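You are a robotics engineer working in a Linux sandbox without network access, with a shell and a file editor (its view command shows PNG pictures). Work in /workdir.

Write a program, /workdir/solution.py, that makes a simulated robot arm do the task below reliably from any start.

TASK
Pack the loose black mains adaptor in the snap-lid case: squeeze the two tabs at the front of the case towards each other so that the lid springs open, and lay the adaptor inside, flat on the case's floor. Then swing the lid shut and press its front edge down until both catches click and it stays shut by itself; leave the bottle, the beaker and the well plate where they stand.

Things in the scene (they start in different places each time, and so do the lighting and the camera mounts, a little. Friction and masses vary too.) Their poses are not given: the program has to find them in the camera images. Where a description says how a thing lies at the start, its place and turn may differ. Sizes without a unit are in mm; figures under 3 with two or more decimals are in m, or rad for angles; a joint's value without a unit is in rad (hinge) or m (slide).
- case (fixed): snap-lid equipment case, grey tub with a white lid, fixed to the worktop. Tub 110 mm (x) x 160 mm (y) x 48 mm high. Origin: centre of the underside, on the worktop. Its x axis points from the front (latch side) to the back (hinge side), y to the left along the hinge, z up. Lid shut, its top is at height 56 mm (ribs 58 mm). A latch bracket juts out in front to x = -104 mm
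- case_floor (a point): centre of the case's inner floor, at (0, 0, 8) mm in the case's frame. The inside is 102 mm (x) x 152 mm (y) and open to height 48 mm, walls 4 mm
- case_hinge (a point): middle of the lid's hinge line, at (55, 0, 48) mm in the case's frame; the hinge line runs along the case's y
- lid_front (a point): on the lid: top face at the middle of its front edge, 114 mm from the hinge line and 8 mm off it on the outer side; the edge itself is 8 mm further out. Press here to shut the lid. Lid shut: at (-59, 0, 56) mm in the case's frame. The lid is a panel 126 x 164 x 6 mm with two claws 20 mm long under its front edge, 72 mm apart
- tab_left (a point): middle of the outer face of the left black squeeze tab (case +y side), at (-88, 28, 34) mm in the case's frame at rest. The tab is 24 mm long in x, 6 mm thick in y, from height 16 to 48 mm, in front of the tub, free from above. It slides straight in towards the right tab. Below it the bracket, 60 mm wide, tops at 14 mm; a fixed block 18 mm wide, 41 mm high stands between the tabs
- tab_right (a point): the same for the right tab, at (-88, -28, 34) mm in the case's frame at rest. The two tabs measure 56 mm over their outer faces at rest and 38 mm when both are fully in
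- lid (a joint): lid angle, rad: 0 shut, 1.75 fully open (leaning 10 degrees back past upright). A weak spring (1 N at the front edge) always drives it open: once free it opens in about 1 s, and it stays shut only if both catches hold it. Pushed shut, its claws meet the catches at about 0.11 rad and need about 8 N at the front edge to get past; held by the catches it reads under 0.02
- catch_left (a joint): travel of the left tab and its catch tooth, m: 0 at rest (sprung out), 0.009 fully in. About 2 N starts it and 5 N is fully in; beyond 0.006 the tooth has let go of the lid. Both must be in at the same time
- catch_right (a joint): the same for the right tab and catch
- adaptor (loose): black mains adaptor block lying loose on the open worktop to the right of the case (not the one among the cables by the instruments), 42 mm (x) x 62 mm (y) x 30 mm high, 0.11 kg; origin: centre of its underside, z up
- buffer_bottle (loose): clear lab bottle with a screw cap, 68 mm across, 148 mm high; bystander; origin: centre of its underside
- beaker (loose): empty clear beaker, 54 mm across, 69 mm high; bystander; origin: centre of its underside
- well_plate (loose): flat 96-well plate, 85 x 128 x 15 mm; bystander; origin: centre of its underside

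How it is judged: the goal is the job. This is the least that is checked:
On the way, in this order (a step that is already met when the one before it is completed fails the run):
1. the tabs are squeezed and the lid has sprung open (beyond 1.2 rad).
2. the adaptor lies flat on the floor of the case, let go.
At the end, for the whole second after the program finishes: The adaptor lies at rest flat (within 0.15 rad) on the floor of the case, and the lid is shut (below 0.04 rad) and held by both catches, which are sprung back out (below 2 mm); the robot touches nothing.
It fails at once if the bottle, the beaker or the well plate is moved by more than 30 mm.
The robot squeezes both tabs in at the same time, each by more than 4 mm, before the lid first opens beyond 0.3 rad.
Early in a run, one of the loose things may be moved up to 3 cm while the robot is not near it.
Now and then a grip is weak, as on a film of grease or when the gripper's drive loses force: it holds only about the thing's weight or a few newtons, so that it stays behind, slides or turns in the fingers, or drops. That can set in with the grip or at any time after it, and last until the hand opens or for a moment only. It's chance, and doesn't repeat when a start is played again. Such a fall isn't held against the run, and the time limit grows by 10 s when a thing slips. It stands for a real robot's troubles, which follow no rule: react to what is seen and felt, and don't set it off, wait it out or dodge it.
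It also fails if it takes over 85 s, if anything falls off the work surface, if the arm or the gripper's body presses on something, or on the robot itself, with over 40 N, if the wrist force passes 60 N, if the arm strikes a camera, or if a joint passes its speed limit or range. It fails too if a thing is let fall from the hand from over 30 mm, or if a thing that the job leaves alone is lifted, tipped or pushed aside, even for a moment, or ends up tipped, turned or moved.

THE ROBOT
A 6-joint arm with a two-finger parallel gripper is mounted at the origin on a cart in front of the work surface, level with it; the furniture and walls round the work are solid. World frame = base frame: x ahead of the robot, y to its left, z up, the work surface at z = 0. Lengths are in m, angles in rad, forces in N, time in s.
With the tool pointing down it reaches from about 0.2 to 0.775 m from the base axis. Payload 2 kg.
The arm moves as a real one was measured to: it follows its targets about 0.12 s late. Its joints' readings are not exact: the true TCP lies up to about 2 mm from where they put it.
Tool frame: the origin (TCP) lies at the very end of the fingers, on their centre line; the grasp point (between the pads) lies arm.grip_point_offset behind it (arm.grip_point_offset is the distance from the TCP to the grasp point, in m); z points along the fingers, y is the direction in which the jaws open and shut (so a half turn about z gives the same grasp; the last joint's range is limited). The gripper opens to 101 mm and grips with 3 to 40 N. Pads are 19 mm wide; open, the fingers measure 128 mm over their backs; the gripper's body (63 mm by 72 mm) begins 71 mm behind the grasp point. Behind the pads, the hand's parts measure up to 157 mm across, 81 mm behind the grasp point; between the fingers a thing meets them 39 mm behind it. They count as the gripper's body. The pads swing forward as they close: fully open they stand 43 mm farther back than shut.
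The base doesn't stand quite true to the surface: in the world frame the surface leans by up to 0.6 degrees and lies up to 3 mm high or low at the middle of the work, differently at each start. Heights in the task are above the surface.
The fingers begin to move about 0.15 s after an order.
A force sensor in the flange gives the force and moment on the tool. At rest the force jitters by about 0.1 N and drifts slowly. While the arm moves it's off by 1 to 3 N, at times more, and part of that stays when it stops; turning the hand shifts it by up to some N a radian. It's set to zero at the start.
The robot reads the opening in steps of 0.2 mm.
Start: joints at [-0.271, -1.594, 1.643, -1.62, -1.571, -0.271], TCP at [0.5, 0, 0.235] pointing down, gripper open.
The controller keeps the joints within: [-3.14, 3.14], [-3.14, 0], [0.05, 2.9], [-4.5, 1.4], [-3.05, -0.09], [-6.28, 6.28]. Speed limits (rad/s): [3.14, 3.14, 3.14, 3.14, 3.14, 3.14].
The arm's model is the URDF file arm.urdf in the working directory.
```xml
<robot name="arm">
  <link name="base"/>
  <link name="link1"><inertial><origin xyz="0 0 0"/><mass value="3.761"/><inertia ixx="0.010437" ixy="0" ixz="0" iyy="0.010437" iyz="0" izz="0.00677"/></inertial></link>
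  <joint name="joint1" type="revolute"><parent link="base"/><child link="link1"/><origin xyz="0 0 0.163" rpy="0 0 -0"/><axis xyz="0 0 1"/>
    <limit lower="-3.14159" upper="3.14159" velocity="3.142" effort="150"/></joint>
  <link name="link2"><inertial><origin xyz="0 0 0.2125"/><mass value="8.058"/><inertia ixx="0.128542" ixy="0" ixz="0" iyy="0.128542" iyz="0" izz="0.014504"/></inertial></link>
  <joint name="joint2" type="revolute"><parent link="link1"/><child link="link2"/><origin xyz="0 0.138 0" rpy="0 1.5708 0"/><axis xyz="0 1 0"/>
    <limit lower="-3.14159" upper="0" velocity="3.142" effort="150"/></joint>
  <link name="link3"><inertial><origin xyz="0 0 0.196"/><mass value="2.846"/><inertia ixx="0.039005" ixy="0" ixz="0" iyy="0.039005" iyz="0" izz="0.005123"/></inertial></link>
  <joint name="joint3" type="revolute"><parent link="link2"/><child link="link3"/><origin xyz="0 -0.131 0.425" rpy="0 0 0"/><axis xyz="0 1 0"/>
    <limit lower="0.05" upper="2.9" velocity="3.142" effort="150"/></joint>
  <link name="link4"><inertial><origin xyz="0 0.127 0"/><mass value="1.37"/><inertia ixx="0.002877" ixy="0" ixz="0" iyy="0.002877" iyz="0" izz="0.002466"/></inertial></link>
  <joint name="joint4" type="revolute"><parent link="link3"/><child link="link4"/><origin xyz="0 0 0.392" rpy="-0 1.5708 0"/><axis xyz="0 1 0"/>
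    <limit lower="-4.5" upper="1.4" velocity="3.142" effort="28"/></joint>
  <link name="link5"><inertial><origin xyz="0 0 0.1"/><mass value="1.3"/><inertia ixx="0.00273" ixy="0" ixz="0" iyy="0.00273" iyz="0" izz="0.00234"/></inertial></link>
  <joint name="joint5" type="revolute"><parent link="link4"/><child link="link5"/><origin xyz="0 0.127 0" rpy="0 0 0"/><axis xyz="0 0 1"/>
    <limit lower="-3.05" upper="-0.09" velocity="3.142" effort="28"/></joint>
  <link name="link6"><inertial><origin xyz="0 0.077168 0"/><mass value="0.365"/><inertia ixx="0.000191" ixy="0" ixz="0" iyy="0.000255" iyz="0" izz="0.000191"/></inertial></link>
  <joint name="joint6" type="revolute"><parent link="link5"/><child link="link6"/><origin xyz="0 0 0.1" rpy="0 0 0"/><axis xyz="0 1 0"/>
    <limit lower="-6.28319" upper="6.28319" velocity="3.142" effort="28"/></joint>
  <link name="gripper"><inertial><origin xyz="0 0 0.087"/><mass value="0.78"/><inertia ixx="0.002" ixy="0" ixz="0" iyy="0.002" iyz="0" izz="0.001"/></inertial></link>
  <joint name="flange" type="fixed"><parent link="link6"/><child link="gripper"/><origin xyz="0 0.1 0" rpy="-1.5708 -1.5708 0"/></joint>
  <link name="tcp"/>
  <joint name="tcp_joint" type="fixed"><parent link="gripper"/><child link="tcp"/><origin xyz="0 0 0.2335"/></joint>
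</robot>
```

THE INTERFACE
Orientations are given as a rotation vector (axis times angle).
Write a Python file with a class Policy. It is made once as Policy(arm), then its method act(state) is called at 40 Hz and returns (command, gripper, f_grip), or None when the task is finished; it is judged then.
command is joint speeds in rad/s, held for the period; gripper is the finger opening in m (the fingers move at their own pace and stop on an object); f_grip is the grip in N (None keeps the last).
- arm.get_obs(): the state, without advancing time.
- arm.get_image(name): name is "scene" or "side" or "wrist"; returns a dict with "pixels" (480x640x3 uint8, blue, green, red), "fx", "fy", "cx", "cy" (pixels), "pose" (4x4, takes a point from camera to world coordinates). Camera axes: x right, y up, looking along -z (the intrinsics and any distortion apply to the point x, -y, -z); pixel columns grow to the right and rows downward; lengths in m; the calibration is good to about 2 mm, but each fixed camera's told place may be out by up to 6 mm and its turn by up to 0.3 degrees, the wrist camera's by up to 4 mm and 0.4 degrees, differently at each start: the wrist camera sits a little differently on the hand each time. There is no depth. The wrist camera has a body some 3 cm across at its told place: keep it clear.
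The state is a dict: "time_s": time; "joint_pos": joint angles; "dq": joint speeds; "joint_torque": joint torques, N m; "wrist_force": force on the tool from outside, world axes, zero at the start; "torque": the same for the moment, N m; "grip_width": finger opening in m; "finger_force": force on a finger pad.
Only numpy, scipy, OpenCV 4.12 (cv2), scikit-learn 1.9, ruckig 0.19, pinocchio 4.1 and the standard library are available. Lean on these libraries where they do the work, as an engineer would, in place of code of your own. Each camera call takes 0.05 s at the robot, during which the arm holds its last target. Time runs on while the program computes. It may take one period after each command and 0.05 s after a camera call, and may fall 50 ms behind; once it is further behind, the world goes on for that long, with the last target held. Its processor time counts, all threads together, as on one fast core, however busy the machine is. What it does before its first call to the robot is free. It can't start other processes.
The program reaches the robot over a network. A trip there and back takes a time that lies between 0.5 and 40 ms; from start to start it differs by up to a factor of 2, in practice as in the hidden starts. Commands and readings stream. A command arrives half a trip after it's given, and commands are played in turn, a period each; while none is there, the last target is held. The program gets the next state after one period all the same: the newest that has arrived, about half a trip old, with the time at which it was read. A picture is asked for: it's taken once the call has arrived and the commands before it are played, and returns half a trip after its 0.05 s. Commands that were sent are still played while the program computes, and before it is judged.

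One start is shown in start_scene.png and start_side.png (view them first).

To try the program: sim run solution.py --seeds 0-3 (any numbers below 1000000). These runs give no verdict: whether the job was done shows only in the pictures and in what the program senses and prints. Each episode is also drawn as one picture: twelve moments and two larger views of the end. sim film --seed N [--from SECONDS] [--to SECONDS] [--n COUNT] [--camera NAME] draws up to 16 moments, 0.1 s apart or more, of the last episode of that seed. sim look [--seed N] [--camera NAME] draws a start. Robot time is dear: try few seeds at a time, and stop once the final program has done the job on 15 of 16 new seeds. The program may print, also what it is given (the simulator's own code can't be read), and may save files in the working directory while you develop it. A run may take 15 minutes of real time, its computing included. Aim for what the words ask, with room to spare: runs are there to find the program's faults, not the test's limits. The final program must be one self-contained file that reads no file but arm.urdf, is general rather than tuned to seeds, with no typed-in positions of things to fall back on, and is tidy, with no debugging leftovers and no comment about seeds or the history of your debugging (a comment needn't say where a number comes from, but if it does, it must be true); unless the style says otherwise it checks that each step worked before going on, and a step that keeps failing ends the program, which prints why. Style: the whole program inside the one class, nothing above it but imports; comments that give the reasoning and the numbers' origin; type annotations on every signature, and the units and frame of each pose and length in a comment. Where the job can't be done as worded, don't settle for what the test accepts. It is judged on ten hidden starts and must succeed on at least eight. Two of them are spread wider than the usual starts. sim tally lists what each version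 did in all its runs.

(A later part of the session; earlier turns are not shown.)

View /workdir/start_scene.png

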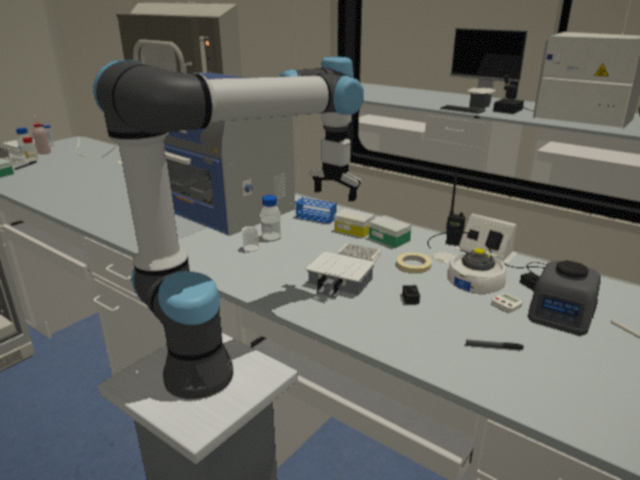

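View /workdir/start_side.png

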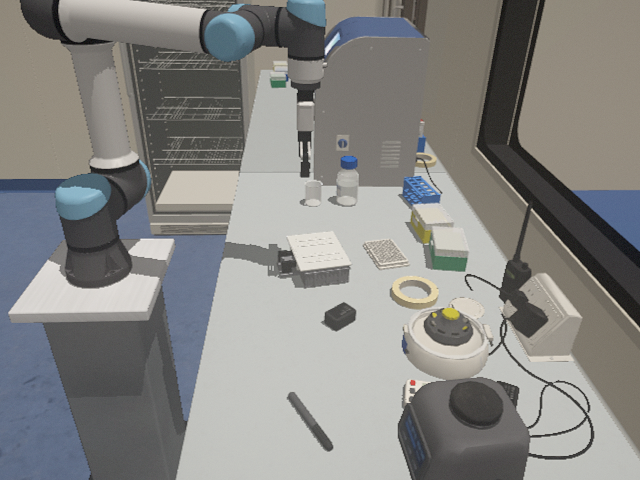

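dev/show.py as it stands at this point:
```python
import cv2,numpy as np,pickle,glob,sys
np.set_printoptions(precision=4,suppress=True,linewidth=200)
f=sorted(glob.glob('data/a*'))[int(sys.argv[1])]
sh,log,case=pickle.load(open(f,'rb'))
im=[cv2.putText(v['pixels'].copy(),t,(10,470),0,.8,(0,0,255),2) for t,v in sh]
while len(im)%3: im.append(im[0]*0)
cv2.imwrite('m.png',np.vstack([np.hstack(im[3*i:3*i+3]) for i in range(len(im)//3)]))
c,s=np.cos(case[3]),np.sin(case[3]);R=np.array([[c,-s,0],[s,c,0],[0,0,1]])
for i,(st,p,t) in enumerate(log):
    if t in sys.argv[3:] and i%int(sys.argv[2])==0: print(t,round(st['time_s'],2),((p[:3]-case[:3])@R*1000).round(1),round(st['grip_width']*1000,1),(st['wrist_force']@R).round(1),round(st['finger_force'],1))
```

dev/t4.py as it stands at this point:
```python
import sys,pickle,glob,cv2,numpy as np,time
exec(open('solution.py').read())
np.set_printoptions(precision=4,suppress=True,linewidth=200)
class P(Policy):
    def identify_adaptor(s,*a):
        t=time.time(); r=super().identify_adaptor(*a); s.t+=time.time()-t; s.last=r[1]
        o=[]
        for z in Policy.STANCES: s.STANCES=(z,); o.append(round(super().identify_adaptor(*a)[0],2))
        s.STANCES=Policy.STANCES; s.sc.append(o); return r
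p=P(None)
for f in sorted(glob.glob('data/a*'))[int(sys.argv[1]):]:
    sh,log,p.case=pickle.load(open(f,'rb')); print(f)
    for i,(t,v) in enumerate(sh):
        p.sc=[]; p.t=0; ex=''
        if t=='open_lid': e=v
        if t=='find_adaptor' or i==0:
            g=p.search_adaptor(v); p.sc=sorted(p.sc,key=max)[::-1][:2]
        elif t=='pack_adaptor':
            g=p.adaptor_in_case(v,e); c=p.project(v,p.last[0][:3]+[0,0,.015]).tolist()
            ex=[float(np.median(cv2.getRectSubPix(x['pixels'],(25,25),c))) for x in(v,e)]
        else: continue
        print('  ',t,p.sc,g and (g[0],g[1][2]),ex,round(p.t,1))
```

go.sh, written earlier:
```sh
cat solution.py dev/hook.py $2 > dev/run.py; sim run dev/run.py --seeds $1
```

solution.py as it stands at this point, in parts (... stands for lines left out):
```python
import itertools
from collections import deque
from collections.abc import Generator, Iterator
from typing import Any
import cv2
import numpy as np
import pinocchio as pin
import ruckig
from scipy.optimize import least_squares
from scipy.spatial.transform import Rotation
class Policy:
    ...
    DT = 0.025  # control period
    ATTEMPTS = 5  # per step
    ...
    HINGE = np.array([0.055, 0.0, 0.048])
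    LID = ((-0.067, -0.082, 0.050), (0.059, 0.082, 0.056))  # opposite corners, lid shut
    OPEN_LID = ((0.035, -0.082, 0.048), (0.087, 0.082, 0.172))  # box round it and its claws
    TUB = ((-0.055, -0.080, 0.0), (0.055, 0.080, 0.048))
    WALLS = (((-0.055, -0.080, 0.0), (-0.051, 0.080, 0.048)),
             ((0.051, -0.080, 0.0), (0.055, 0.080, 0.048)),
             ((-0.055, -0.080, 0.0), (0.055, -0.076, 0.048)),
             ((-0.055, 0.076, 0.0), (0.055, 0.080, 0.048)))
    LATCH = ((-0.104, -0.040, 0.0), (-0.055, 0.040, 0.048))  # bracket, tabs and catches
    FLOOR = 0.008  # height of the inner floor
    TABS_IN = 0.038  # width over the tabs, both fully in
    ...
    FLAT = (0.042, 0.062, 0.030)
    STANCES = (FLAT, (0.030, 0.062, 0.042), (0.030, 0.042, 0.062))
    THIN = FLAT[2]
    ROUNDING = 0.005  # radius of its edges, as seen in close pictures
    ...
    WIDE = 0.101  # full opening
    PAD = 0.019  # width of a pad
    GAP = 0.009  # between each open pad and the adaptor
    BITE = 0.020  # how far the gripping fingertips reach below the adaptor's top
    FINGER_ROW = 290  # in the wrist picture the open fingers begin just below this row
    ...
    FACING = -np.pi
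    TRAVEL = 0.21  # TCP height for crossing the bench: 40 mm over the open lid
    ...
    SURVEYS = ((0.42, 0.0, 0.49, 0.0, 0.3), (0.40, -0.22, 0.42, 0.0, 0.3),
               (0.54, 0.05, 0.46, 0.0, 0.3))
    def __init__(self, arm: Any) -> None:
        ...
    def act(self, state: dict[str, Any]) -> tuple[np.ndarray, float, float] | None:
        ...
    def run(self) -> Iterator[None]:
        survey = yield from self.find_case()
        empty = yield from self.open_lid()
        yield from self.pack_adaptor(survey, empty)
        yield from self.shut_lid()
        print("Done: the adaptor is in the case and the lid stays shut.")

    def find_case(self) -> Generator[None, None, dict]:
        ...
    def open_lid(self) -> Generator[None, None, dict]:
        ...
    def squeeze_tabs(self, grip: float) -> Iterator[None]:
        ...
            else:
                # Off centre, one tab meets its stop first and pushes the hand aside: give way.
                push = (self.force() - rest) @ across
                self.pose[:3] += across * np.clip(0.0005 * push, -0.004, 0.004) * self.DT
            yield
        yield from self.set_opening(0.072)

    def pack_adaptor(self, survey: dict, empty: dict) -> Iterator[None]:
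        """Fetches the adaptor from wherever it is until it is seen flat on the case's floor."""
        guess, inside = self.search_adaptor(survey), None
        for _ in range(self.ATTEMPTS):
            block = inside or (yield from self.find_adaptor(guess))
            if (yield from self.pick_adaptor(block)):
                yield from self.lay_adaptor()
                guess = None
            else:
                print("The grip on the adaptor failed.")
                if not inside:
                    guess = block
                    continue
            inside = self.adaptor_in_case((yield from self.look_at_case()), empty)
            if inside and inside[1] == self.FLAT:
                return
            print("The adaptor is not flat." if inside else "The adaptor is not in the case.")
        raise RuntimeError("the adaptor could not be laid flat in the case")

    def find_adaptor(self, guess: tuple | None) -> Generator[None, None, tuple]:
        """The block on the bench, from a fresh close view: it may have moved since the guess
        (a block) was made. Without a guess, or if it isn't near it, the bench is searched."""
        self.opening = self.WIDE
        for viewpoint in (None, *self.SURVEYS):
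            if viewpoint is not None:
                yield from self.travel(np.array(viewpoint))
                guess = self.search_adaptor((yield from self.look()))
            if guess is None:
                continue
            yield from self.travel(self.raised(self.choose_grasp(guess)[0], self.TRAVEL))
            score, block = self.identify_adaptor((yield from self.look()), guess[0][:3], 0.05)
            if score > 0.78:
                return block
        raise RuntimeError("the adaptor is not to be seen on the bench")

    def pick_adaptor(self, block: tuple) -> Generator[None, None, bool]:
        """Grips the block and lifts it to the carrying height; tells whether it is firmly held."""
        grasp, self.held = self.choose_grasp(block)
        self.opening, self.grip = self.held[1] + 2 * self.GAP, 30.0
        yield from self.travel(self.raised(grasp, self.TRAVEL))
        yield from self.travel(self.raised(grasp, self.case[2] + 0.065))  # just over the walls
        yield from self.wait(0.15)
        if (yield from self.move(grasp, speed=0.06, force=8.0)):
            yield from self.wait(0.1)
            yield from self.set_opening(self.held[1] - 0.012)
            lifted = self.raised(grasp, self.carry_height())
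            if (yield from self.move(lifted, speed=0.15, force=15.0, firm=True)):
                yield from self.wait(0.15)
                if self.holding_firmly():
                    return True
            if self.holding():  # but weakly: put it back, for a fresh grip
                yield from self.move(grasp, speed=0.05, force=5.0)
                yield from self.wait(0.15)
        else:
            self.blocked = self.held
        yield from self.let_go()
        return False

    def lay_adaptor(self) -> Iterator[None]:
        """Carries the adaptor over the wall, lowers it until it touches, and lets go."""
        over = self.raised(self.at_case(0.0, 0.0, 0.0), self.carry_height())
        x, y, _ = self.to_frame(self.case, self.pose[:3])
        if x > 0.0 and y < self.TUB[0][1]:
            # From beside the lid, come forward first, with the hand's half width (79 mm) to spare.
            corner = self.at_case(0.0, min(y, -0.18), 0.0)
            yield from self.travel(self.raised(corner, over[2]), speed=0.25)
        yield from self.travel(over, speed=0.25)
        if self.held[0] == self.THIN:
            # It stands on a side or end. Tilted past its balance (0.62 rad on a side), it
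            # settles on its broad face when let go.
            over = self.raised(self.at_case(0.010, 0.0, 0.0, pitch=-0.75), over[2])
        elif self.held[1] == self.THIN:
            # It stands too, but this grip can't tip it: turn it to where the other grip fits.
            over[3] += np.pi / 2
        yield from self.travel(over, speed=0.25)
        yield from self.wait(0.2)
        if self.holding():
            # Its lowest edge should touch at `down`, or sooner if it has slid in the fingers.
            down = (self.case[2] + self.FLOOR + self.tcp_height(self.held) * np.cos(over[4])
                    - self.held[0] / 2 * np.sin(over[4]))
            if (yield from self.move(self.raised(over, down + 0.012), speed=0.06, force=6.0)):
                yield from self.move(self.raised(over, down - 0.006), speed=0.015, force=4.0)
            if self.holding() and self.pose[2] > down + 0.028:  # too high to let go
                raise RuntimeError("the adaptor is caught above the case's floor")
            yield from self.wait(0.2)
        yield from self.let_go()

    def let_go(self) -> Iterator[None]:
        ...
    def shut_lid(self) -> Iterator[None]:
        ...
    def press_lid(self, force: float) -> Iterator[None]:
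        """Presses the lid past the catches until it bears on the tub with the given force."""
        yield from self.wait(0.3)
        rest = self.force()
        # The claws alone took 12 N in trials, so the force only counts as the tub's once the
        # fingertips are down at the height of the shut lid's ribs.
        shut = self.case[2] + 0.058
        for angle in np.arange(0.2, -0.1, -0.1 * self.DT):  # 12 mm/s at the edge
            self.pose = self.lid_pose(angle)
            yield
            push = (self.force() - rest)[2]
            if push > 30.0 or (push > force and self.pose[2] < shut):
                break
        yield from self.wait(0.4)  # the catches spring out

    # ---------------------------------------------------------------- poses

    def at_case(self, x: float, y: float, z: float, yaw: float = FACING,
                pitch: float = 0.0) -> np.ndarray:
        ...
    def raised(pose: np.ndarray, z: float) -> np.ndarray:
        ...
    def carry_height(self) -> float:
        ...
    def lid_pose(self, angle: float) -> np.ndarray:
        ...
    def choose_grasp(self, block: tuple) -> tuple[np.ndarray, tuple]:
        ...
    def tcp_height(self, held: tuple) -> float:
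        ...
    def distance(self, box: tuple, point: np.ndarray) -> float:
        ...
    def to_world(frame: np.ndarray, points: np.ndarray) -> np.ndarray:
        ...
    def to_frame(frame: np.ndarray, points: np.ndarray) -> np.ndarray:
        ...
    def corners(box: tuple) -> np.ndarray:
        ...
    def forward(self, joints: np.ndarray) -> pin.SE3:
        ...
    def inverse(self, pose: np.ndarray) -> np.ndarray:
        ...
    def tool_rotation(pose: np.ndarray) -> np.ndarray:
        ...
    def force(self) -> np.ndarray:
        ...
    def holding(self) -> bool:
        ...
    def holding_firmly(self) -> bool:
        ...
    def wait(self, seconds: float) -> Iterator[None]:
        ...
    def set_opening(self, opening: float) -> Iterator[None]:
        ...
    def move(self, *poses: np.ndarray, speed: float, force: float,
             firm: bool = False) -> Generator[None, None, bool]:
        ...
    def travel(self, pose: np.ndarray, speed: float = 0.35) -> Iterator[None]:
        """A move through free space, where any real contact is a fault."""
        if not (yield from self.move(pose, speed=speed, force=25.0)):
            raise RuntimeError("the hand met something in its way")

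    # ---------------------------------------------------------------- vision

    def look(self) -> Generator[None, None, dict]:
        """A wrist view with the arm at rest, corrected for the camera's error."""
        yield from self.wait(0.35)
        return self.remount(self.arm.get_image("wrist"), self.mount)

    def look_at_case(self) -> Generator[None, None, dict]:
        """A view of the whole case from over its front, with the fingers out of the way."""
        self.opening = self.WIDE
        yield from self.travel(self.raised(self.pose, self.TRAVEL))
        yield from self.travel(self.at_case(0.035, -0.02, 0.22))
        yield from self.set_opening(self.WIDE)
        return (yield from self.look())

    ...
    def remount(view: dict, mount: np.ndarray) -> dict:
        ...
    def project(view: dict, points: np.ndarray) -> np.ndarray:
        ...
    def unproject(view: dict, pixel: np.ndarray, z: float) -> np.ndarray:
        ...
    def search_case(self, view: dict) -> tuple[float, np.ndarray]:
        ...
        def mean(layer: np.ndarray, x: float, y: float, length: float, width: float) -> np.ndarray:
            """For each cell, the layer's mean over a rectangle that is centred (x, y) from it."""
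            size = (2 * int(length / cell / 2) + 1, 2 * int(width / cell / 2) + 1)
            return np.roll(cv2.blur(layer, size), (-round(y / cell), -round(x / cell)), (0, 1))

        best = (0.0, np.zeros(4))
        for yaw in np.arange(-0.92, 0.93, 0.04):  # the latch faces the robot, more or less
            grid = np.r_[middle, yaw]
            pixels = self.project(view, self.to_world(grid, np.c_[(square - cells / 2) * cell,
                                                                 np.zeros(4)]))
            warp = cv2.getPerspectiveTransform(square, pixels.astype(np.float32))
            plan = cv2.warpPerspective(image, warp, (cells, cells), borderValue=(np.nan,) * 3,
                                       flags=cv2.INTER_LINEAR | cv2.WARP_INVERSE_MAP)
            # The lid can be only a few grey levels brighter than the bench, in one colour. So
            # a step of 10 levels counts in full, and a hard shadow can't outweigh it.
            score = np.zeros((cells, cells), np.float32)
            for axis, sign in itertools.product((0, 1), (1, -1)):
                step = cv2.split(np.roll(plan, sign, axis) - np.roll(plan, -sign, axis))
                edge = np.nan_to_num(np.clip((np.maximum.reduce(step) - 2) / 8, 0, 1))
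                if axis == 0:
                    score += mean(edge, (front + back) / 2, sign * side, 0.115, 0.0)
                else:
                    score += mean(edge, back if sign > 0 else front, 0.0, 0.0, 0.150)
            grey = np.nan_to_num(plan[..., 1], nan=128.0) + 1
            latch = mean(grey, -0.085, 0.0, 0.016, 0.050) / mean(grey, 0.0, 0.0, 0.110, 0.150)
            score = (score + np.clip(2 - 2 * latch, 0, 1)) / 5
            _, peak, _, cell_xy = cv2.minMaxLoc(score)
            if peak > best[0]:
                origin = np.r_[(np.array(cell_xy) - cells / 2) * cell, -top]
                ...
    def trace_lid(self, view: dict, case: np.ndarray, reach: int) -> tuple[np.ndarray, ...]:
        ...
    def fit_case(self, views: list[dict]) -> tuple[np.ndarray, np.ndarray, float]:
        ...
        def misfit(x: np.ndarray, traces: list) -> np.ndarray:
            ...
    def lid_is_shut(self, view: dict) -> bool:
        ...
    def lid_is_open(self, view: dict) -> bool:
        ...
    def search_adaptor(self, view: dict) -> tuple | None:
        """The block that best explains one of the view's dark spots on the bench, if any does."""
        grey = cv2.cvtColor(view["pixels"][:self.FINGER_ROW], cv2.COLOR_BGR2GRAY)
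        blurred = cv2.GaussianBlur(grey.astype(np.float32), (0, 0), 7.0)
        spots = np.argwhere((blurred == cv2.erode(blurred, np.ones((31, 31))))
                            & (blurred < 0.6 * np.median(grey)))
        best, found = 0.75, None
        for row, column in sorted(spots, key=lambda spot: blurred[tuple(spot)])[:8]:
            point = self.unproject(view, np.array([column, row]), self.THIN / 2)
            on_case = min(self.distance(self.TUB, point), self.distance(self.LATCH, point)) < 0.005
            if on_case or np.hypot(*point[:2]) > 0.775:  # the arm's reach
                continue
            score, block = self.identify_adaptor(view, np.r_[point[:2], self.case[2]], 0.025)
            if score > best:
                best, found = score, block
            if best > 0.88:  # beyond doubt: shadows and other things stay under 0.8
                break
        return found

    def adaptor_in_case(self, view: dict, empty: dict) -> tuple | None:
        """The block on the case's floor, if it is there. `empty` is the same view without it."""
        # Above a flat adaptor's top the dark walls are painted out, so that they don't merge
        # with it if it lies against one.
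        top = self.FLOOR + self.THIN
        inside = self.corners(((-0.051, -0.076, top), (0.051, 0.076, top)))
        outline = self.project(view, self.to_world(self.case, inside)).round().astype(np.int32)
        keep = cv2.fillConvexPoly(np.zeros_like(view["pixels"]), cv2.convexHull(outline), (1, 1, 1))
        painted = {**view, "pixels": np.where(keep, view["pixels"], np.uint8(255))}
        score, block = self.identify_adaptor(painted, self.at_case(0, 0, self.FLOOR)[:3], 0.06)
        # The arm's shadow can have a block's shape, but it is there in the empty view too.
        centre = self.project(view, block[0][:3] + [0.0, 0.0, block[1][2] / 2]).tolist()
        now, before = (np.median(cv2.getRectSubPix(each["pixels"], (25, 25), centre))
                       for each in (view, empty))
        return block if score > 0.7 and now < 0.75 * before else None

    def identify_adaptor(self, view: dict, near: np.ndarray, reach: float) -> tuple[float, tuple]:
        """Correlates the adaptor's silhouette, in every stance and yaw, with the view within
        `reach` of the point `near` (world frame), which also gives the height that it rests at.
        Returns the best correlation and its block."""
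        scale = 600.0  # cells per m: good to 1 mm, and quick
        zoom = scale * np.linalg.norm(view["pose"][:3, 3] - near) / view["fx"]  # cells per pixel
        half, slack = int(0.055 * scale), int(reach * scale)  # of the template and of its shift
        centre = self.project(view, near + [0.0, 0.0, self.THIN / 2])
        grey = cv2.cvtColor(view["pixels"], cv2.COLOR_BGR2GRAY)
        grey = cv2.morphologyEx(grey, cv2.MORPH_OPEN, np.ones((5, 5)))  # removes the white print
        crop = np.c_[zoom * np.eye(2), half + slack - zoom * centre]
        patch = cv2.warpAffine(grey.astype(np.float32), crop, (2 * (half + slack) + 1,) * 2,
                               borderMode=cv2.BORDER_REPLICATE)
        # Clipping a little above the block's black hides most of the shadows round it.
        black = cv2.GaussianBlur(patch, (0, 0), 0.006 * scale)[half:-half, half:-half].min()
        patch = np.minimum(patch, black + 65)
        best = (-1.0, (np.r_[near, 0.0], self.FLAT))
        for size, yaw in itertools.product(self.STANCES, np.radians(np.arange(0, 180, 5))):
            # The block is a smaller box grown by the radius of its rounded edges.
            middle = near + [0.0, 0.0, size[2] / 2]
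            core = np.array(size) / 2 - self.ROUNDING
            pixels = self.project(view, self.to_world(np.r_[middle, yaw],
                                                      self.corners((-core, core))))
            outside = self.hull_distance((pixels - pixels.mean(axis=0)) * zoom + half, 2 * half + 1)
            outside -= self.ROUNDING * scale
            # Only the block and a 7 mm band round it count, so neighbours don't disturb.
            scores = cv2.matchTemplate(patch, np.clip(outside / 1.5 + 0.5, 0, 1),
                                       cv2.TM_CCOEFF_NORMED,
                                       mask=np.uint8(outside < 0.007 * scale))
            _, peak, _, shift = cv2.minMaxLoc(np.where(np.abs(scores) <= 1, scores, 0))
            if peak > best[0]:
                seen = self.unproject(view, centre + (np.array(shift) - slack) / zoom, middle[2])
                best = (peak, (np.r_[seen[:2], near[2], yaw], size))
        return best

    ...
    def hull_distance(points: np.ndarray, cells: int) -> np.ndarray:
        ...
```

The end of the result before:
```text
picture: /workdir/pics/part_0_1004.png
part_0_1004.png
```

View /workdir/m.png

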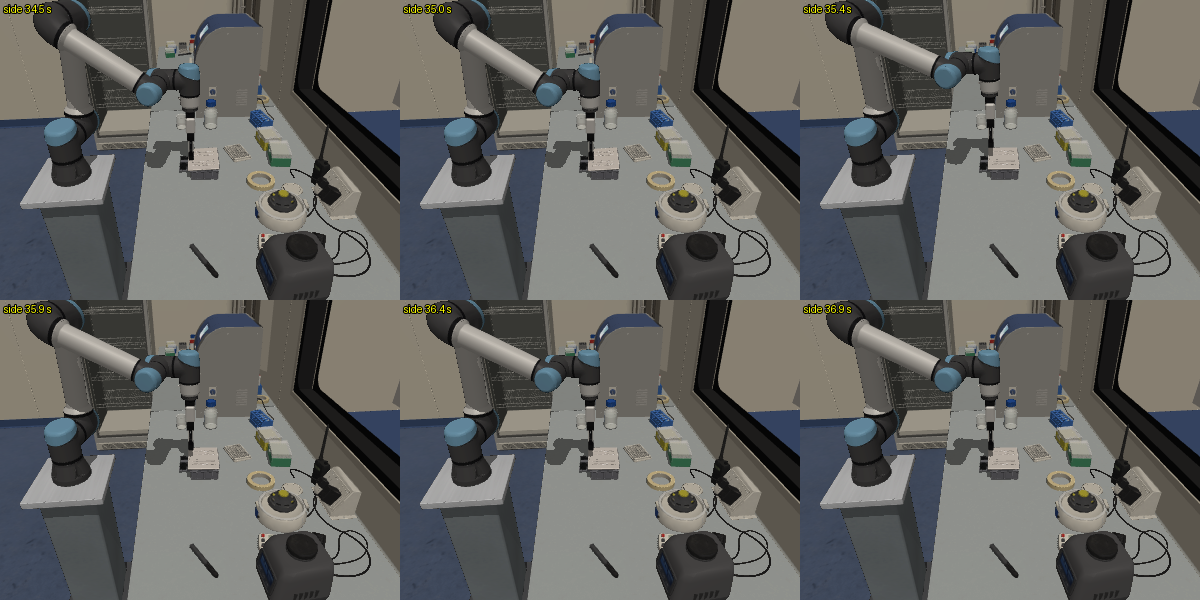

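```bash
cd /workdir; python3 - <<'E'
s=open('solution.py').read()
def rep(a,b):
    global s
    assert s.count(a)==1,a
    s=s.replace(a,b)
rep('''        yield from self.wait(0.4)  # the catches spring out
''','''        yield from self.wait(0.4)  # the catches spring out
        # Ease off unguarded: the load going away would read as a contact.
        yield from self.move(self.raised(self.pose, shut + 0.015), speed=0.1, force=np.inf)
        yield from self.wait(0.15)
''')
rep('''        if not (yield from self.move(pose, speed=speed, force=25.0)):''','''        # Turning the hand shifts the sensor's zero by some N a radian.
        limit = 25.0 + 3.0 * np.abs(pose[3:] - self.pose[3:]).max()
        if not (yield from self.move(pose, speed=speed, force=limit)):''')
rep("bears on the tub with the given force.","bears on the tub with the given force.")
open('solution.py','w').write(s)
E
sim run solution.py --seeds 2000-2007 | grep -v drawn
```

```text
seed 2000: ran (32.95 s, 1.27 s of it while the program computed)
  peaks (forces smoothed over 0.04 s; joint_speed as a share of its limit): {'wrist_N': 8.26, 'joint_speed': 0.6}
  printed:
    Giving up: the adaptor is not to be seen on the bench
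seed 2001: ran (40.89 s, 0.74 s of it while the program computed)
  peaks (forces smoothed over 0.04 s; joint_speed as a share of its limit): {'wrist_N': 20.62, 'joint_speed': 0.61}
  printed:
    Done: the adaptor is in the case and the lid stays shut.
seed 2002: ran (42.38 s, 0.69 s of it while the program computed)
  peaks (forces smoothed over 0.04 s; joint_speed as a share of its limit): {'wrist_N': 19.99, 'joint_speed': 0.59}
  printed:
    Done: the adaptor is in the case and the lid stays shut.
seed 2003: ran (41.41 s, 0.63 s of it while the program computed)
  peaks (forces smoothed over 0.04 s; joint_speed as a share of its limit): {'wrist_N': 20.47, 'joint_speed': 0.6}
  printed:
    Done: the adaptor is in the case and the lid stays shut.
seed 2004: ran (40.01 s, 0.5 s of it while the program computed)
  peaks (forces smoothed over 0.04 s; joint_speed as a share of its limit): {'wrist_N': 20.41, 'joint_speed': 0.6}
  printed:
    Done: the adaptor is in the case and the lid stays shut.
seed 2005: ran (40.19 s, 0.74 s of it while the program computed)
  peaks (forces smoothed over 0.04 s; joint_speed as a share of its limit): {'wrist_N': 19.86, 'joint_speed': 0.61}
  printed:
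    Done: the adaptor is in the case and the lid stays shut.
seed 2006: ran (40.37 s, 0.59 s of it while the program computed)
  peaks (forces smoothed over 0.04 s; joint_speed as a share of its limit): {'wrist_N': 20.72, 'joint_speed': 0.59}
  printed:
    Done: the adaptor is in the case and the lid stays shut.
seed 2007: ran (41.42 s, 1.02 s of it while the program computed)
  peaks (forces smoothed over 0.04 s; joint_speed as a share of its limit): {'wrist_N': 20.92, 'joint_speed': 0.6}
  printed:
    Done: the adaptor is in the case and the lid stays shut.
8 run
```

```bash
cd /workdir; sh dev/go.sh 2000; python3 dev/show.py -1 4; python3 dev/t4.py -1
```

View /workdir/m.png

```text
seed 2000: ran (33.32 s, 1.64 s of it while the program computed)
  peaks (forces smoothed over 0.04 s; joint_speed as a share of its limit): {'wrist_N': 8.27, 'joint_speed': 0.6}
  printed:
    search (0.9875432848930359, array([0.5113, 0.0953, 0.    , 0.    ]))
    fit (array([ 0.5096,  0.0945, -0.0005, -0.0027]), array([ 0.0008,  0.0002,  0.0006, -0.0016,  0.0004,  0.0003]), np.float64(0.8275862068965517))
     match 13.7 0.961 [ 0.4921 -0.3601 -0.0005  2.8798] (0.042, 0.062, 0.03)
     match 16.2 0.71 [ 0.4941 -0.377  -0.0005  2.9671] (0.03, 0.042, 0.062)
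     match 18.9 0.949 [ 0.5041 -0.3719 -0.0005  2.8798] (0.042, 0.062, 0.03)
     match 21.5 0.714 [ 0.4937 -0.3778 -0.0005  2.8798] (0.03, 0.042, 0.062)
     match 23.8 0.947 [ 0.5052 -0.3702 -0.0005  2.8798] (0.042, 0.062, 0.03)
     match 26.3 0.739 [ 0.4943 -0.3775 -0.0005  2.8798] (0.03, 0.042, 0.062)
     match 29.1 0.938 [ 0.5025 -0.372  -0.0005  2.8798] (0.042, 0.062, 0.03)
     match 31.8 0.708 [ 0.4935 -0.3783 -0.0005  2.8798] (0.03, 0.042, 0.062)
    Giving up: the adaptor is not to be seen on the bench
    data/a1799220731547.pkl
seed 2000 drawn, picture: /workdir/pics/film_33_2000.png
1 run
data/a1799220731547.pkl
   find_case [[0.96, 0.71, 0.77]] (array([ 0.4928, -0.3594, -0.0005,  2.8798]), 0.03)  0.4
   find_adaptor [[0.67, 0.69, 0.55], [0.49, 0.53, 0.46]] None  1.9
   find_adaptor [[0.95, 0.71, 0.76]] (array([ 0.5041, -0.3719, -0.0005,  2.8798]), 0.03)  0.4
   find_adaptor [[0.63, 0.64, 0.73], [0.57, 0.63, 0.47]] None  2.1
   find_adaptor [[0.95, 0.72, 0.71], [0.4, 0.41, 0.28]] (array([ 0.5052, -0.3702, -0.0005,  2.8798]), 0.03)  0.8
   find_adaptor [[0.66, 0.66, 0.75], [0.56, 0.62, 0.46]] (array([ 0.4942, -0.3788, -0.0005,  2.8798]), 0.062)  1.6
   find_adaptor [[0.94, 0.68, 0.79]] (array([ 0.5025, -0.372 , -0.0005,  2.8798]), 0.03)  0.4
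   find_adaptor [[0.63, 0.63, 0.73], [0.59, 0.65, 0.48]] None  2.4
```

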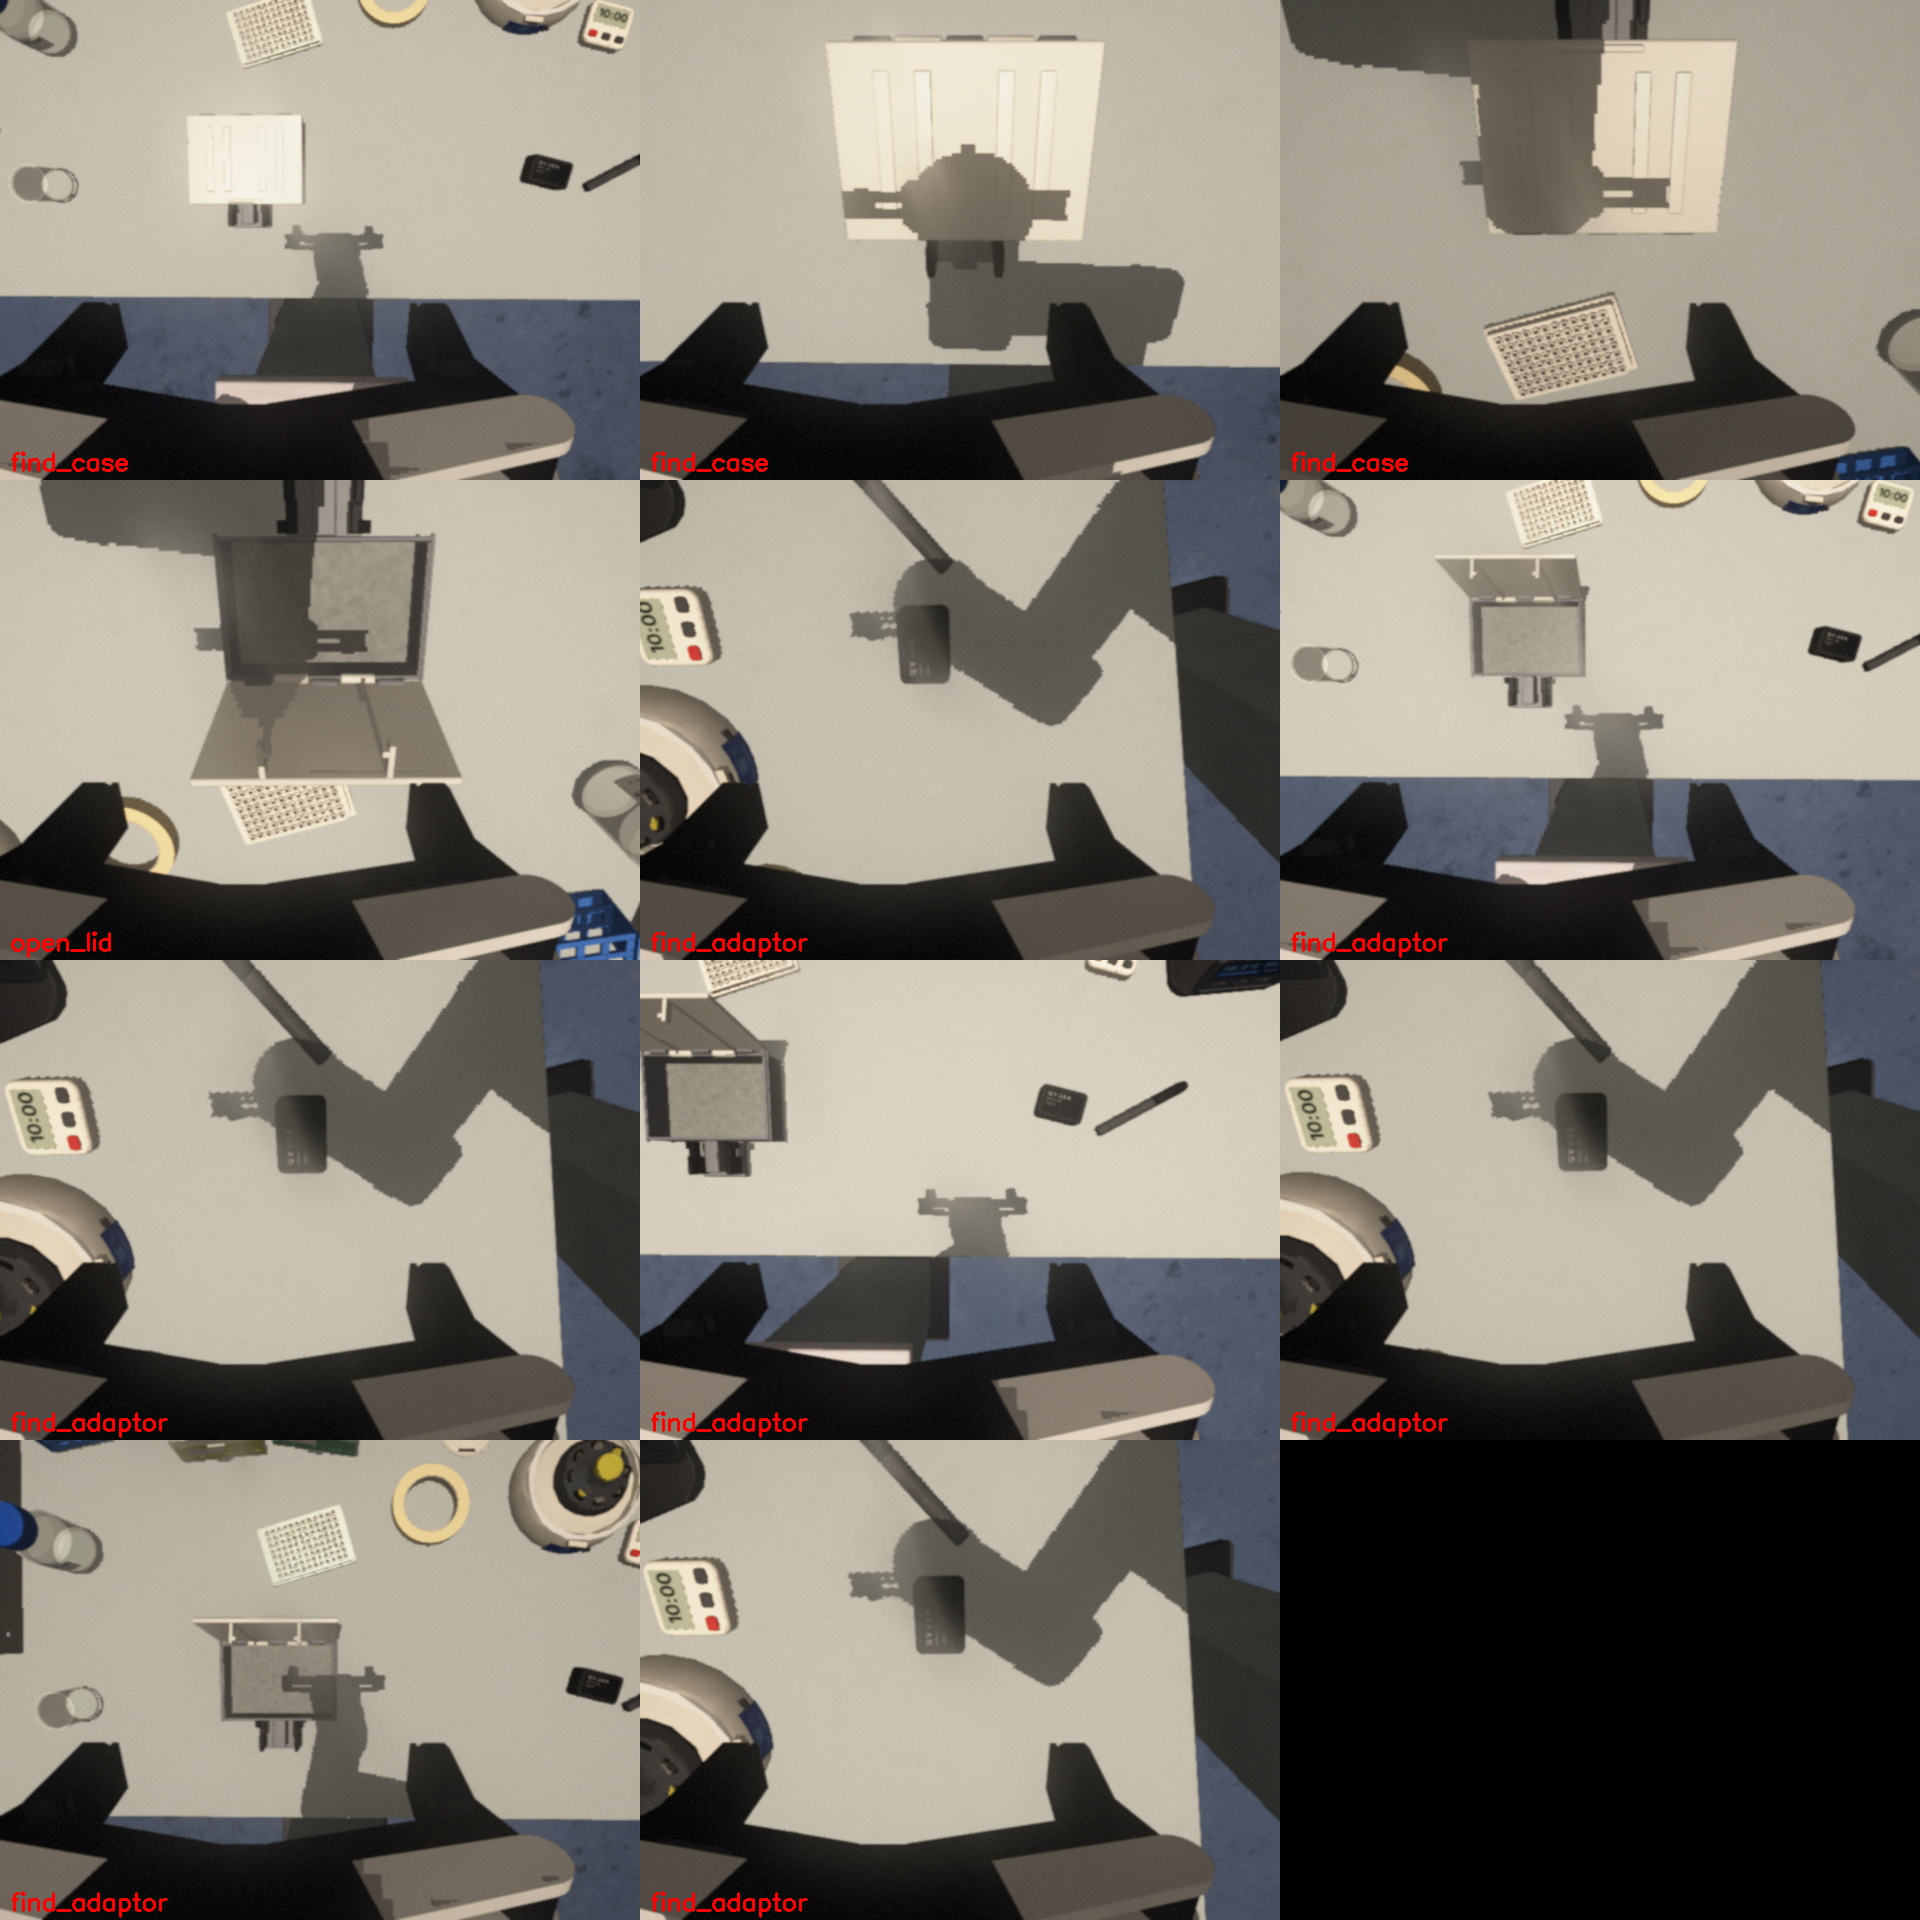

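```bash
cd /workdir; cp solution.py dev/sol_v3.py; python3 - <<'E'
s=open('solution.py').read()
def rep(a,b):
    global s
    assert s.count(a)==1,a
    s=s.replace(a,b)
rep('''        # Clipping a little above the block's black hides most of the shadows round it.
''','''        # Glare can shade the block from black to grey, so its edges count as well as its
        # darkness. A slope well above 3 levels per cell counts in full, however steep it is.
        slope = np.stack(np.gradient(patch), axis=-1)
        edges = slope / np.sqrt((slope**2).sum(axis=-1, keepdims=True) + 3**2)
        # Clipping a little above the block's black hides most of the shadows round it.
''')
i=s.index("            # Only the block and a 7 mm band"); j=s.index("            if peak > best[0]:\n                seen")
s=s[:i]+'''            shape = np.clip(outside / 1.5 + 0.5, 0, 1)
            # Only the block and a 7 mm band round it count, so neighbours don't disturb.
            dark = cv2.matchTemplate(patch, shape, cv2.TM_CCOEFF_NORMED,
                                     mask=np.uint8(outside < 0.007 * scale))
            normals = np.stack(np.gradient(shape), axis=-1)
            normals /= np.linalg.norm(normals, axis=-1).sum()
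            scores = (WD * np.where(np.abs(dark) <= 1, dark, 0)
                      + (1 - WD) * cv2.matchTemplate(edges, normals, cv2.TM_CCORR))
            _, peak, _, shift = cv2.minMaxLoc(scores)
'''+s[j:]
open('solution.py','w').write(s)
E
cat > dev/t5.py <<'E'
import sys,pickle,glob,cv2,numpy as np,time
WD=float(sys.argv[1])
exec(open('solution.py').read().replace('best > 0.88','best > 9'))
class P(Policy):
    def identify_adaptor(s,*a):
        o=[]
        for z in Policy.STANCES: s.STANCES=(z,); o.append(super().identify_adaptor(*a))
        s.sc.append([round(x[0],2) for x in o]); return max(o,key=lambda x:x[0])
p=P(None)
for f in sorted(glob.glob('data/a*'))[1:]:
    sh,log,p.case=pickle.load(open(f,'rb')); o=[]
    for i,(t,v) in enumerate(sh):
        p.sc=[]
        if t=='open_lid': e=v
        if t=='find_adaptor' or i==0: p.search_adaptor(v)
        elif t in('pack_adaptor','open_lid'): p.adaptor_in_case(v,e)
        else: continue
        sc=sorted(p.sc,key=max)[::-1]+[[0]]*2
        o.append({'find_adaptor':'F','find_case':'S','pack_adaptor':'IN','open_lid':'E'}[t]+str(sc[0]).replace('0.','').replace(' ','')+(f'/{max(sc[1])*100:.0f}' if t[0]=='f' else ''))
    print(f[-10:-4],*o,flush=True)
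E
for w in 0 0.3 0.5; do python3 dev/t5.py $w > dev/o$w.txt & done; wait; tail -n 30 dev/o*.txt
```

```text
==> dev/o0.3.txt <==
792151 S[96,73,78]/60 E[4,37,33] F[95,71,73]/45 IN[93,69,72]
806674 S[95,72,71]/51 E[49,53,53] F[97,67,75]/44 IN[92,73,7]
310852 S[66,53,53]/44 E[45,42,46] F[59,51,49]/34 F[59,48,47]/53 F[67,67,67]/42
365772 S[95,69,71]/55 E[58,54,48] F[96,69,71]/50 IN[91,68,67]
366274 S[97,71,72]/54 E[5,48,45] F[95,68,75]/39 IN[93,68,67]
371757 S[96,69,78]/69 E[49,54,55] F[95,69,74]/39 IN[94,7,72]
417113 S[96,83,7]/57 E[49,43,52] F[95,68,75]/42 IN[96,69,73]
496741 S[92,62,65]/59 E[37,43,39] F[97,72,73]/45 F[97,72,76]/51 IN[93,72,74]
786938 S[94,81,75]/42 E[46,42,45] F[94,71,77]/45 IN[46,44,44] F[94,78,74]/52 F[95,67,77]/62 IN[94,72,73]
992925 S[95,76,77]/51 E[49,47,43] F[93,63,7]/57 IN[48,47,42] F[95,72,7]/50 F[85,74,62]/49 F[85,75,61]/73 IN[96,78,64]
121077 S[97,71,76]/35 E[45,42,44] F[95,73,77]/21 IN[67,9,74] F[46,42,44]/35 F[18,18,18]/0 F[0]/0
263089 S[96,75,76]/44 E[5,48,5] F[96,74,69]/54 IN[49,46,49] F[68,97,77]/45 F[86,9,58]/77 F[59,96,59]/45 F[71,97,82]/0
047059 S[97,71,76]/35 E[45,42,44] F[94,73,77]/22 IN[49,9,78] IN[78,86,76] IN[87,7,64]
135209 S[96,75,76]/44 E[49,47,5] F[97,75,69]/54 IN[96,7,66]
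731547 S[98,67,67]/43 E[54,56,57] F[53,59,41]/42 F[97,67,67]/57 F[82,7,75]/51 F[97,73,67]/43 F[83,7,76]/50 F[96,71,8]/0 F[83,67,76]/51

==> dev/o0.5.txt <==
792151 S[95,72,77]/63 E[39,36,35] F[94,7,73]/48 IN[92,69,72]
806674 S[95,73,71]/52 E[54,57,54] F[96,67,74]/47 IN[92,74,7]
310852 S[62,5,53]/46 E[45,43,46] F[61,52,5]/33 F[61,5,5]/56 F[69,67,68]/42
365772 S[95,7,73]/55 E[62,58,52] F[96,7,71]/54 IN[9,7,67]
366274 S[96,71,73]/56 E[54,52,48] F[96,69,75]/42 IN[92,68,66]
371757 S[96,69,76]/66 E[51,56,59] F[94,69,74]/42 IN[93,7,71]
417113 S[95,82,69]/58 E[48,46,54] F[93,68,76]/45 IN[96,7,74]
496741 S[92,64,67]/61 E[37,4,37] F[97,72,72]/41 F[96,71,75]/53 IN[92,71,74]
786938 S[92,79,75]/44 E[46,43,46] F[92,7,76]/47 IN[46,44,46] F[91,76,73]/49 F[93,66,76]/64 IN[93,71,73]
992925 S[94,75,77]/53 E[48,47,43] F[94,65,71]/60 IN[47,47,44] F[94,7,7]/53 F[84,72,63]/52 F[84,73,63]/74 IN[96,77,63]
121077 S[96,72,75]/35 E[42,43,43] F[95,73,77]/25 IN[67,9,75] F[46,41,44]/35 F[22,22,21]/0 F[0]/0
263089 S[95,75,75]/46 E[52,49,52] F[95,72,69]/57 IN[51,47,51] F[69,96,77]/47 F[85,89,58]/77 F[63,96,62]/49 F[71,97,83]/0
047059 S[96,72,75]/35 E[42,44,44] F[94,73,77]/25 IN[51,89,79] IN[8,87,77] IN[88,73,66]
135209 S[95,75,75]/46 E[51,48,52] F[96,72,69]/57 IN[97,72,68]
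731547 S[97,67,7]/44 E[58,57,59] F[57,62,45]/44 F[96,68,69]/59 F[77,67,73]/55 F[97,71,67]/42 F[78,68,74]/54 F[96,7,79]/0 F[77,65,74]/55

==> dev/o0.txt <==
792151 S[98,76,79]/56 E[45,4,39] F[96,73,74]/41 IN[94,7,72]
806674 S[95,71,73]/53 E[43,49,51] F[97,69,76]/41 IN[91,74,7]
310852 S[72,57,54]/44 E[45,4,44] F[57,51,48]/36 F[56,46,45]/51 F[64,67,64]/44
365772 S[96,67,71]/55 E[52,48,43] F[97,68,72]/48 IN[91,66,67]
366274 S[98,71,7]/51 E[43,45,41] F[95,66,74]/34 IN[95,7,69]
371757 S[97,69,81]/74 E[51,51,51] F[96,7,75]/42 IN[94,71,72]
417113 S[98,85,73]/55 E[54,46,5] F[97,69,74]/38 IN[96,7,72]
496741 S[93,59,63]/57 E[41,48,41] F[98,71,74]/51 F[98,73,79]/52 IN[94,73,74]
786938 S[98,84,76]/41 E[46,41,45] F[95,72,8]/43 IN[47,44,44] F[98,83,77]/58 F[97,68,78]/61 IN[95,72,73]
992925 S[98,77,78]/48 E[5,47,43] F[94,61,7]/52 IN[49,48,41] F[96,76,71]/51 F[88,76,61]/45 F[88,77,6]/71 IN[95,81,65]
121077 S[98,72,79]/37 E[52,45,44] F[94,73,78]/21 IN[68,91,72] F[48,44,45]/38 F[13,13,14]/0 F[0]/0
263089 S[99,77,78]/46 E[47,47,47] F[97,78,77]/51 IN[46,45,47] F[66,97,79]/44 F[89,92,59]/77 F[52,96,58]/40 F[7,98,82]/0
047059 S[98,71,79]/37 E[51,46,45] F[95,73,78]/19 IN[53,91,76] IN[77,85,76] IN[85,67,62]
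135209 S[99,77,78]/46 E[46,45,47] F[98,78,76]/49 IN[96,69,64]
731547 S[98,71,66]/42 E[51,6,54] F[47,55,35]/38 F[98,72,64]/56 F[93,74,79]/46 F[98,76,66]/47 F[93,74,79]/46 F[97,73,82]/0 F[94,71,79]/46
```

```bash
cd /workdir; python3 - <<'E'
s=open('solution.py').read()
def rep(a,b):
    global s
    assert s.count(a)==1,a
    s=s.replace(a,b)
def between(a,b,new):
    global s
    i=s.index(a);j=s.index(b,i) if b else len(s);s=s[:i]+new+s[j:]
between("        # Glare can shade the block","        best = (-1.0, (np.r_[near",'''        # Glare can shade the block from black to grey and shadows surround it, so only the
        # direction of the edges is used: any slope well above 3 levels per cell counts in full.
        slope = np.stack(np.gradient(patch), axis=-1)
        edges = slope / np.sqrt((slope**2).sum(axis=-1, keepdims=True) + 3**2)
''')
between("            outside -= self.ROUNDING","            if peak > best[0]:\n                seen",'''            shape = np.clip((outside - self.ROUNDING * scale) / 1.5 + 0.5, 0, 1)
            normals = np.stack(np.gradient(shape), axis=-1)
            normals /= np.linalg.norm(normals, axis=-1).sum()
            _, peak, _, shift = cv2.minMaxLoc(cv2.matchTemplate(edges, normals, cv2.TM_CCORR))
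''')
between('''        """Correlates the adaptor's silhouette''',"        scale = 600",'''        """Searches the view for the adaptor's outline, in every stance and yaw, within `reach`
        of the point `near` (world frame), which also gives the height that it rests at. Returns
        the best score (1 if the whole outline is there) and its block."""
''')
rep("self.case[2]], 0.025)","self.case[2]], 0.035)")
rep("best > 0.88:","best > 0.9:")
rep("best, found = 0.75, None","best, found = 0.78, None")
between("        # The arm's shadow can have","    def identify_adaptor",'''        # The arm's shadow can have a block's shape, but it is there in the empty view too.
        middle = block[0][:3] + [0.0, 0.0, block[1][2] / 2]
        now, before = (cv2.getRectSubPix(each["pixels"], (35, 35),
                                         self.project(each, middle).tolist()).mean(axis=2) + 1
                       for each in (view, empty))
        changed = np.mean(np.abs(now / before - 1) > 0.2) > 0.3
        return block if score > 0.75 and changed else None

''')
rep("`empty` is the same view without it.","`empty` shows the case without it.")
between("            if (yield from self.pick_adaptor(block)):","            if inside and inside[1]",'''            guess, laid = None, False
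            if (yield from self.pick_adaptor(block)):
                laid = yield from self.lay_adaptor()
            else:
                print("The grip on the adaptor failed.")
                if not inside:
                    guess = block
                    continue
            inside = self.adaptor_in_case((yield from self.look_at_case()), empty)
            if laid and not inside:  # it should be there: move the glare and the shadows
                inside = self.adaptor_in_case((yield from self.look_at_case(aside=-0.07)), empty)
''')
rep('''        for viewpoint in (None, *self.SURVEYS):
''','''        # Each close view is taken from another place, which moves the glare and the shadows.
        for viewpoint, aside in zip((None, *self.SURVEYS), (0.0, 0.07, -0.07, 0.04)):
''')
rep('''            yield from self.travel(self.raised(self.choose_grasp(guess)[0], self.TRAVEL))
''','''            close = self.raised(self.choose_grasp(guess)[0], self.TRAVEL)
            close[:3] += aside * self.tool_rotation(close)[:, 1]
            yield from self.travel(close)
''')
rep("if score > 0.78:","if score > 0.8:")
rep('''    def lay_adaptor(self) -> Iterator[None]:
        """Carries the adaptor over the wall, lowers it until it touches, and lets go."""''','''    def lay_adaptor(self) -> Generator[None, None, bool]:
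        """Carries the adaptor over the wall, lowers it until it touches, and lets go. Tells
        whether it was still in the hand over the case."""''')
rep('''        if self.holding():
            # Its lowest''','''        arrived = self.holding()
        if arrived:
            # Its lowest''')
rep('''        yield from self.let_go()

    def let_go''','''        yield from self.let_go()
        return arrived

    def let_go''')
rep('''    def look_at_case(self) -> Generator[None, None, dict]:
        """A view of the whole case from over its front, with the fingers out of the way."""''','''    def look_at_case(self, aside: float = 0.0) -> Generator[None, None, dict]:
        """A view of the whole case from over its front, with the fingers out of the way and the
        camera at y = `aside` in the case's frame."""''')
rep("self.at_case(0.035, -0.02, 0.22)","self.at_case(0.035, aside - 0.02, 0.22)")
open('solution.py','w').write(s)
E
cat > dev/t6.py <<'E'
import sys,pickle,glob,cv2,numpy as np,time
exec(open('solution.py').read()); old={}; exec(open('dev/sol_v3.py').read(),old)
np.set_printoptions(precision=1,suppress=True)
p=Policy(None);q=old['Policy'](None)
for f in sorted(glob.glob('data/a*'))[1:]:
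    sh,log,p.case=pickle.load(open(f,'rb')); q.case=p.case;o=[];t0=time.time()
    for i,(t,v) in enumerate(sh):
        if t=='open_lid': e=v; o.append(p.adaptor_in_case(v,v))
        if i==0: g=p.search_adaptor(v)
        if t=='find_adaptor' and i==4 and g:
            s,b=p.identify_adaptor(v,g[0][:3],.05); s2,b2=q.identify_adaptor(v,g[0][:3],.05)
            o.append((round(s,2),b[1][2],(b[0]-b2[0])[[0,1,3]]*[1e3,1e3,57]))
        if t=='pack_adaptor': b=p.adaptor_in_case(v,e); o.append(b and b[1][2])
    print(f[-10:-4],*o,round(time.time()-t0,1))
E
python3 dev/t6.py; awk 'length>100{print FNR}' solution.py
```

```text
792151 None (0.96, 0.03, array([0., 0., 0.])) 0.03 1.9
806674 None (0.97, 0.03, array([0., 0., 0.])) 0.03 1.7
310852 None 1.5
365772 None (0.97, 0.03, array([-1.2, -1.1,  0. ])) 0.03 1.8
366274 None (0.93, 0.03, array([0., 0., 0.])) 0.03 1.8
371757 None (0.98, 0.03, array([-0.6,  1.6,  0. ])) 0.03 1.8
417113 None (0.96, 0.03, array([0., 0., 0.])) 0.03 1.8
496741 None (0.97, 0.03, array([0., 0., 0.])) 0.03 1.9
786938 None (0.96, 0.03, array([0., 0., 0.])) None 0.03 2.3
992925 None (0.94, 0.03, array([ 0.,  0., -5.])) None 0.03 2.5
121077 None (0.97, 0.03, array([0., 0., 0.])) 0.042 2.1
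263089 None (0.97, 0.03, array([0., 0., 0.])) None 1.7
047059 None (0.97, 0.03, array([0., 0., 0.])) 0.042 0.042 0.03 2.3
135209 None (0.96, 0.03, array([0.1, 1.6, 0. ])) 0.03 1.5
731547 None (0.84, 0.03, array([11.8,  8.3,  0. ])) 1.1
```

```bash
cd /workdir; sim run solution.py --seeds 2000 | grep -v drawn; sim run solution.py --seeds 3000-3007 | grep -v drawn
```

```text
seed 2000: ran (46.16 s, 0.53 s of it while the program computed)
  peaks (forces smoothed over 0.04 s; joint_speed as a share of its limit): {'wrist_N': 19.99, 'joint_speed': 0.6}
  printed:
    The grip on the adaptor failed.
    Done: the adaptor is in the case and the lid stays shut.
1 run
seed 3000: ran (38.73 s, 0.35 s of it while the program computed)
  peaks (forces smoothed over 0.04 s; joint_speed as a share of its limit): {'wrist_N': 20.45, 'joint_speed': 0.6}
  printed:
    Done: the adaptor is in the case and the lid stays shut.
seed 3001: ran (40.25 s, 0.33 s of it while the program computed)
  peaks (forces smoothed over 0.04 s; joint_speed as a share of its limit): {'wrist_N': 20.6, 'joint_speed': 0.6}
  printed:
    Done: the adaptor is in the case and the lid stays shut.
seed 3002: ran (39.46 s, 0.36 s of it while the program computed)
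  peaks (forces smoothed over 0.04 s; joint_speed as a share of its limit): {'wrist_N': 20.6, 'joint_speed': 0.59}
  printed:
    Done: the adaptor is in the case and the lid stays shut.
seed 3003: ran (48.55 s, 0.42 s of it while the program computed)
  peaks (forces smoothed over 0.04 s; joint_speed as a share of its limit): {'wrist_N': 20.29, 'joint_speed': 0.6}
  printed:
    The grip on the adaptor failed.
    Done: the adaptor is in the case and the lid stays shut.
seed 3004: ran (46.56 s, 0.4 s of it while the program computed)
  peaks (forces smoothed over 0.04 s; joint_speed as a share of its limit): {'wrist_N': 20.25, 'joint_speed': 0.59}
  printed:
    The grip on the adaptor failed.
    Done: the adaptor is in the case and the lid stays shut.
seed 3005: ran (39.93 s, 0.35 s of it while the program computed)
  peaks (forces smoothed over 0.04 s; joint_speed as a share of its limit): {'wrist_N': 20.47, 'joint_speed': 0.6}
  printed:
    Done: the adaptor is in the case and the lid stays shut.
seed 3006: ran (39.79 s, 0.39 s of it while the program computed)
  peaks (forces smoothed over 0.04 s; joint_speed as a share of its limit): {'wrist_N': 20.35, 'joint_speed': 0.59}
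  printed:
    Done: the adaptor is in the case and the lid stays shut.
seed 3007: ran (41.15 s, 0.25 s of it while the program computed)
  peaks (forces smoothed over 0.04 s; joint_speed as a share of its limit): {'wrist_N': 20.85, 'joint_speed': 0.6}
  printed:
    Done: the adaptor is in the case and the lid stays shut.
8 run
```

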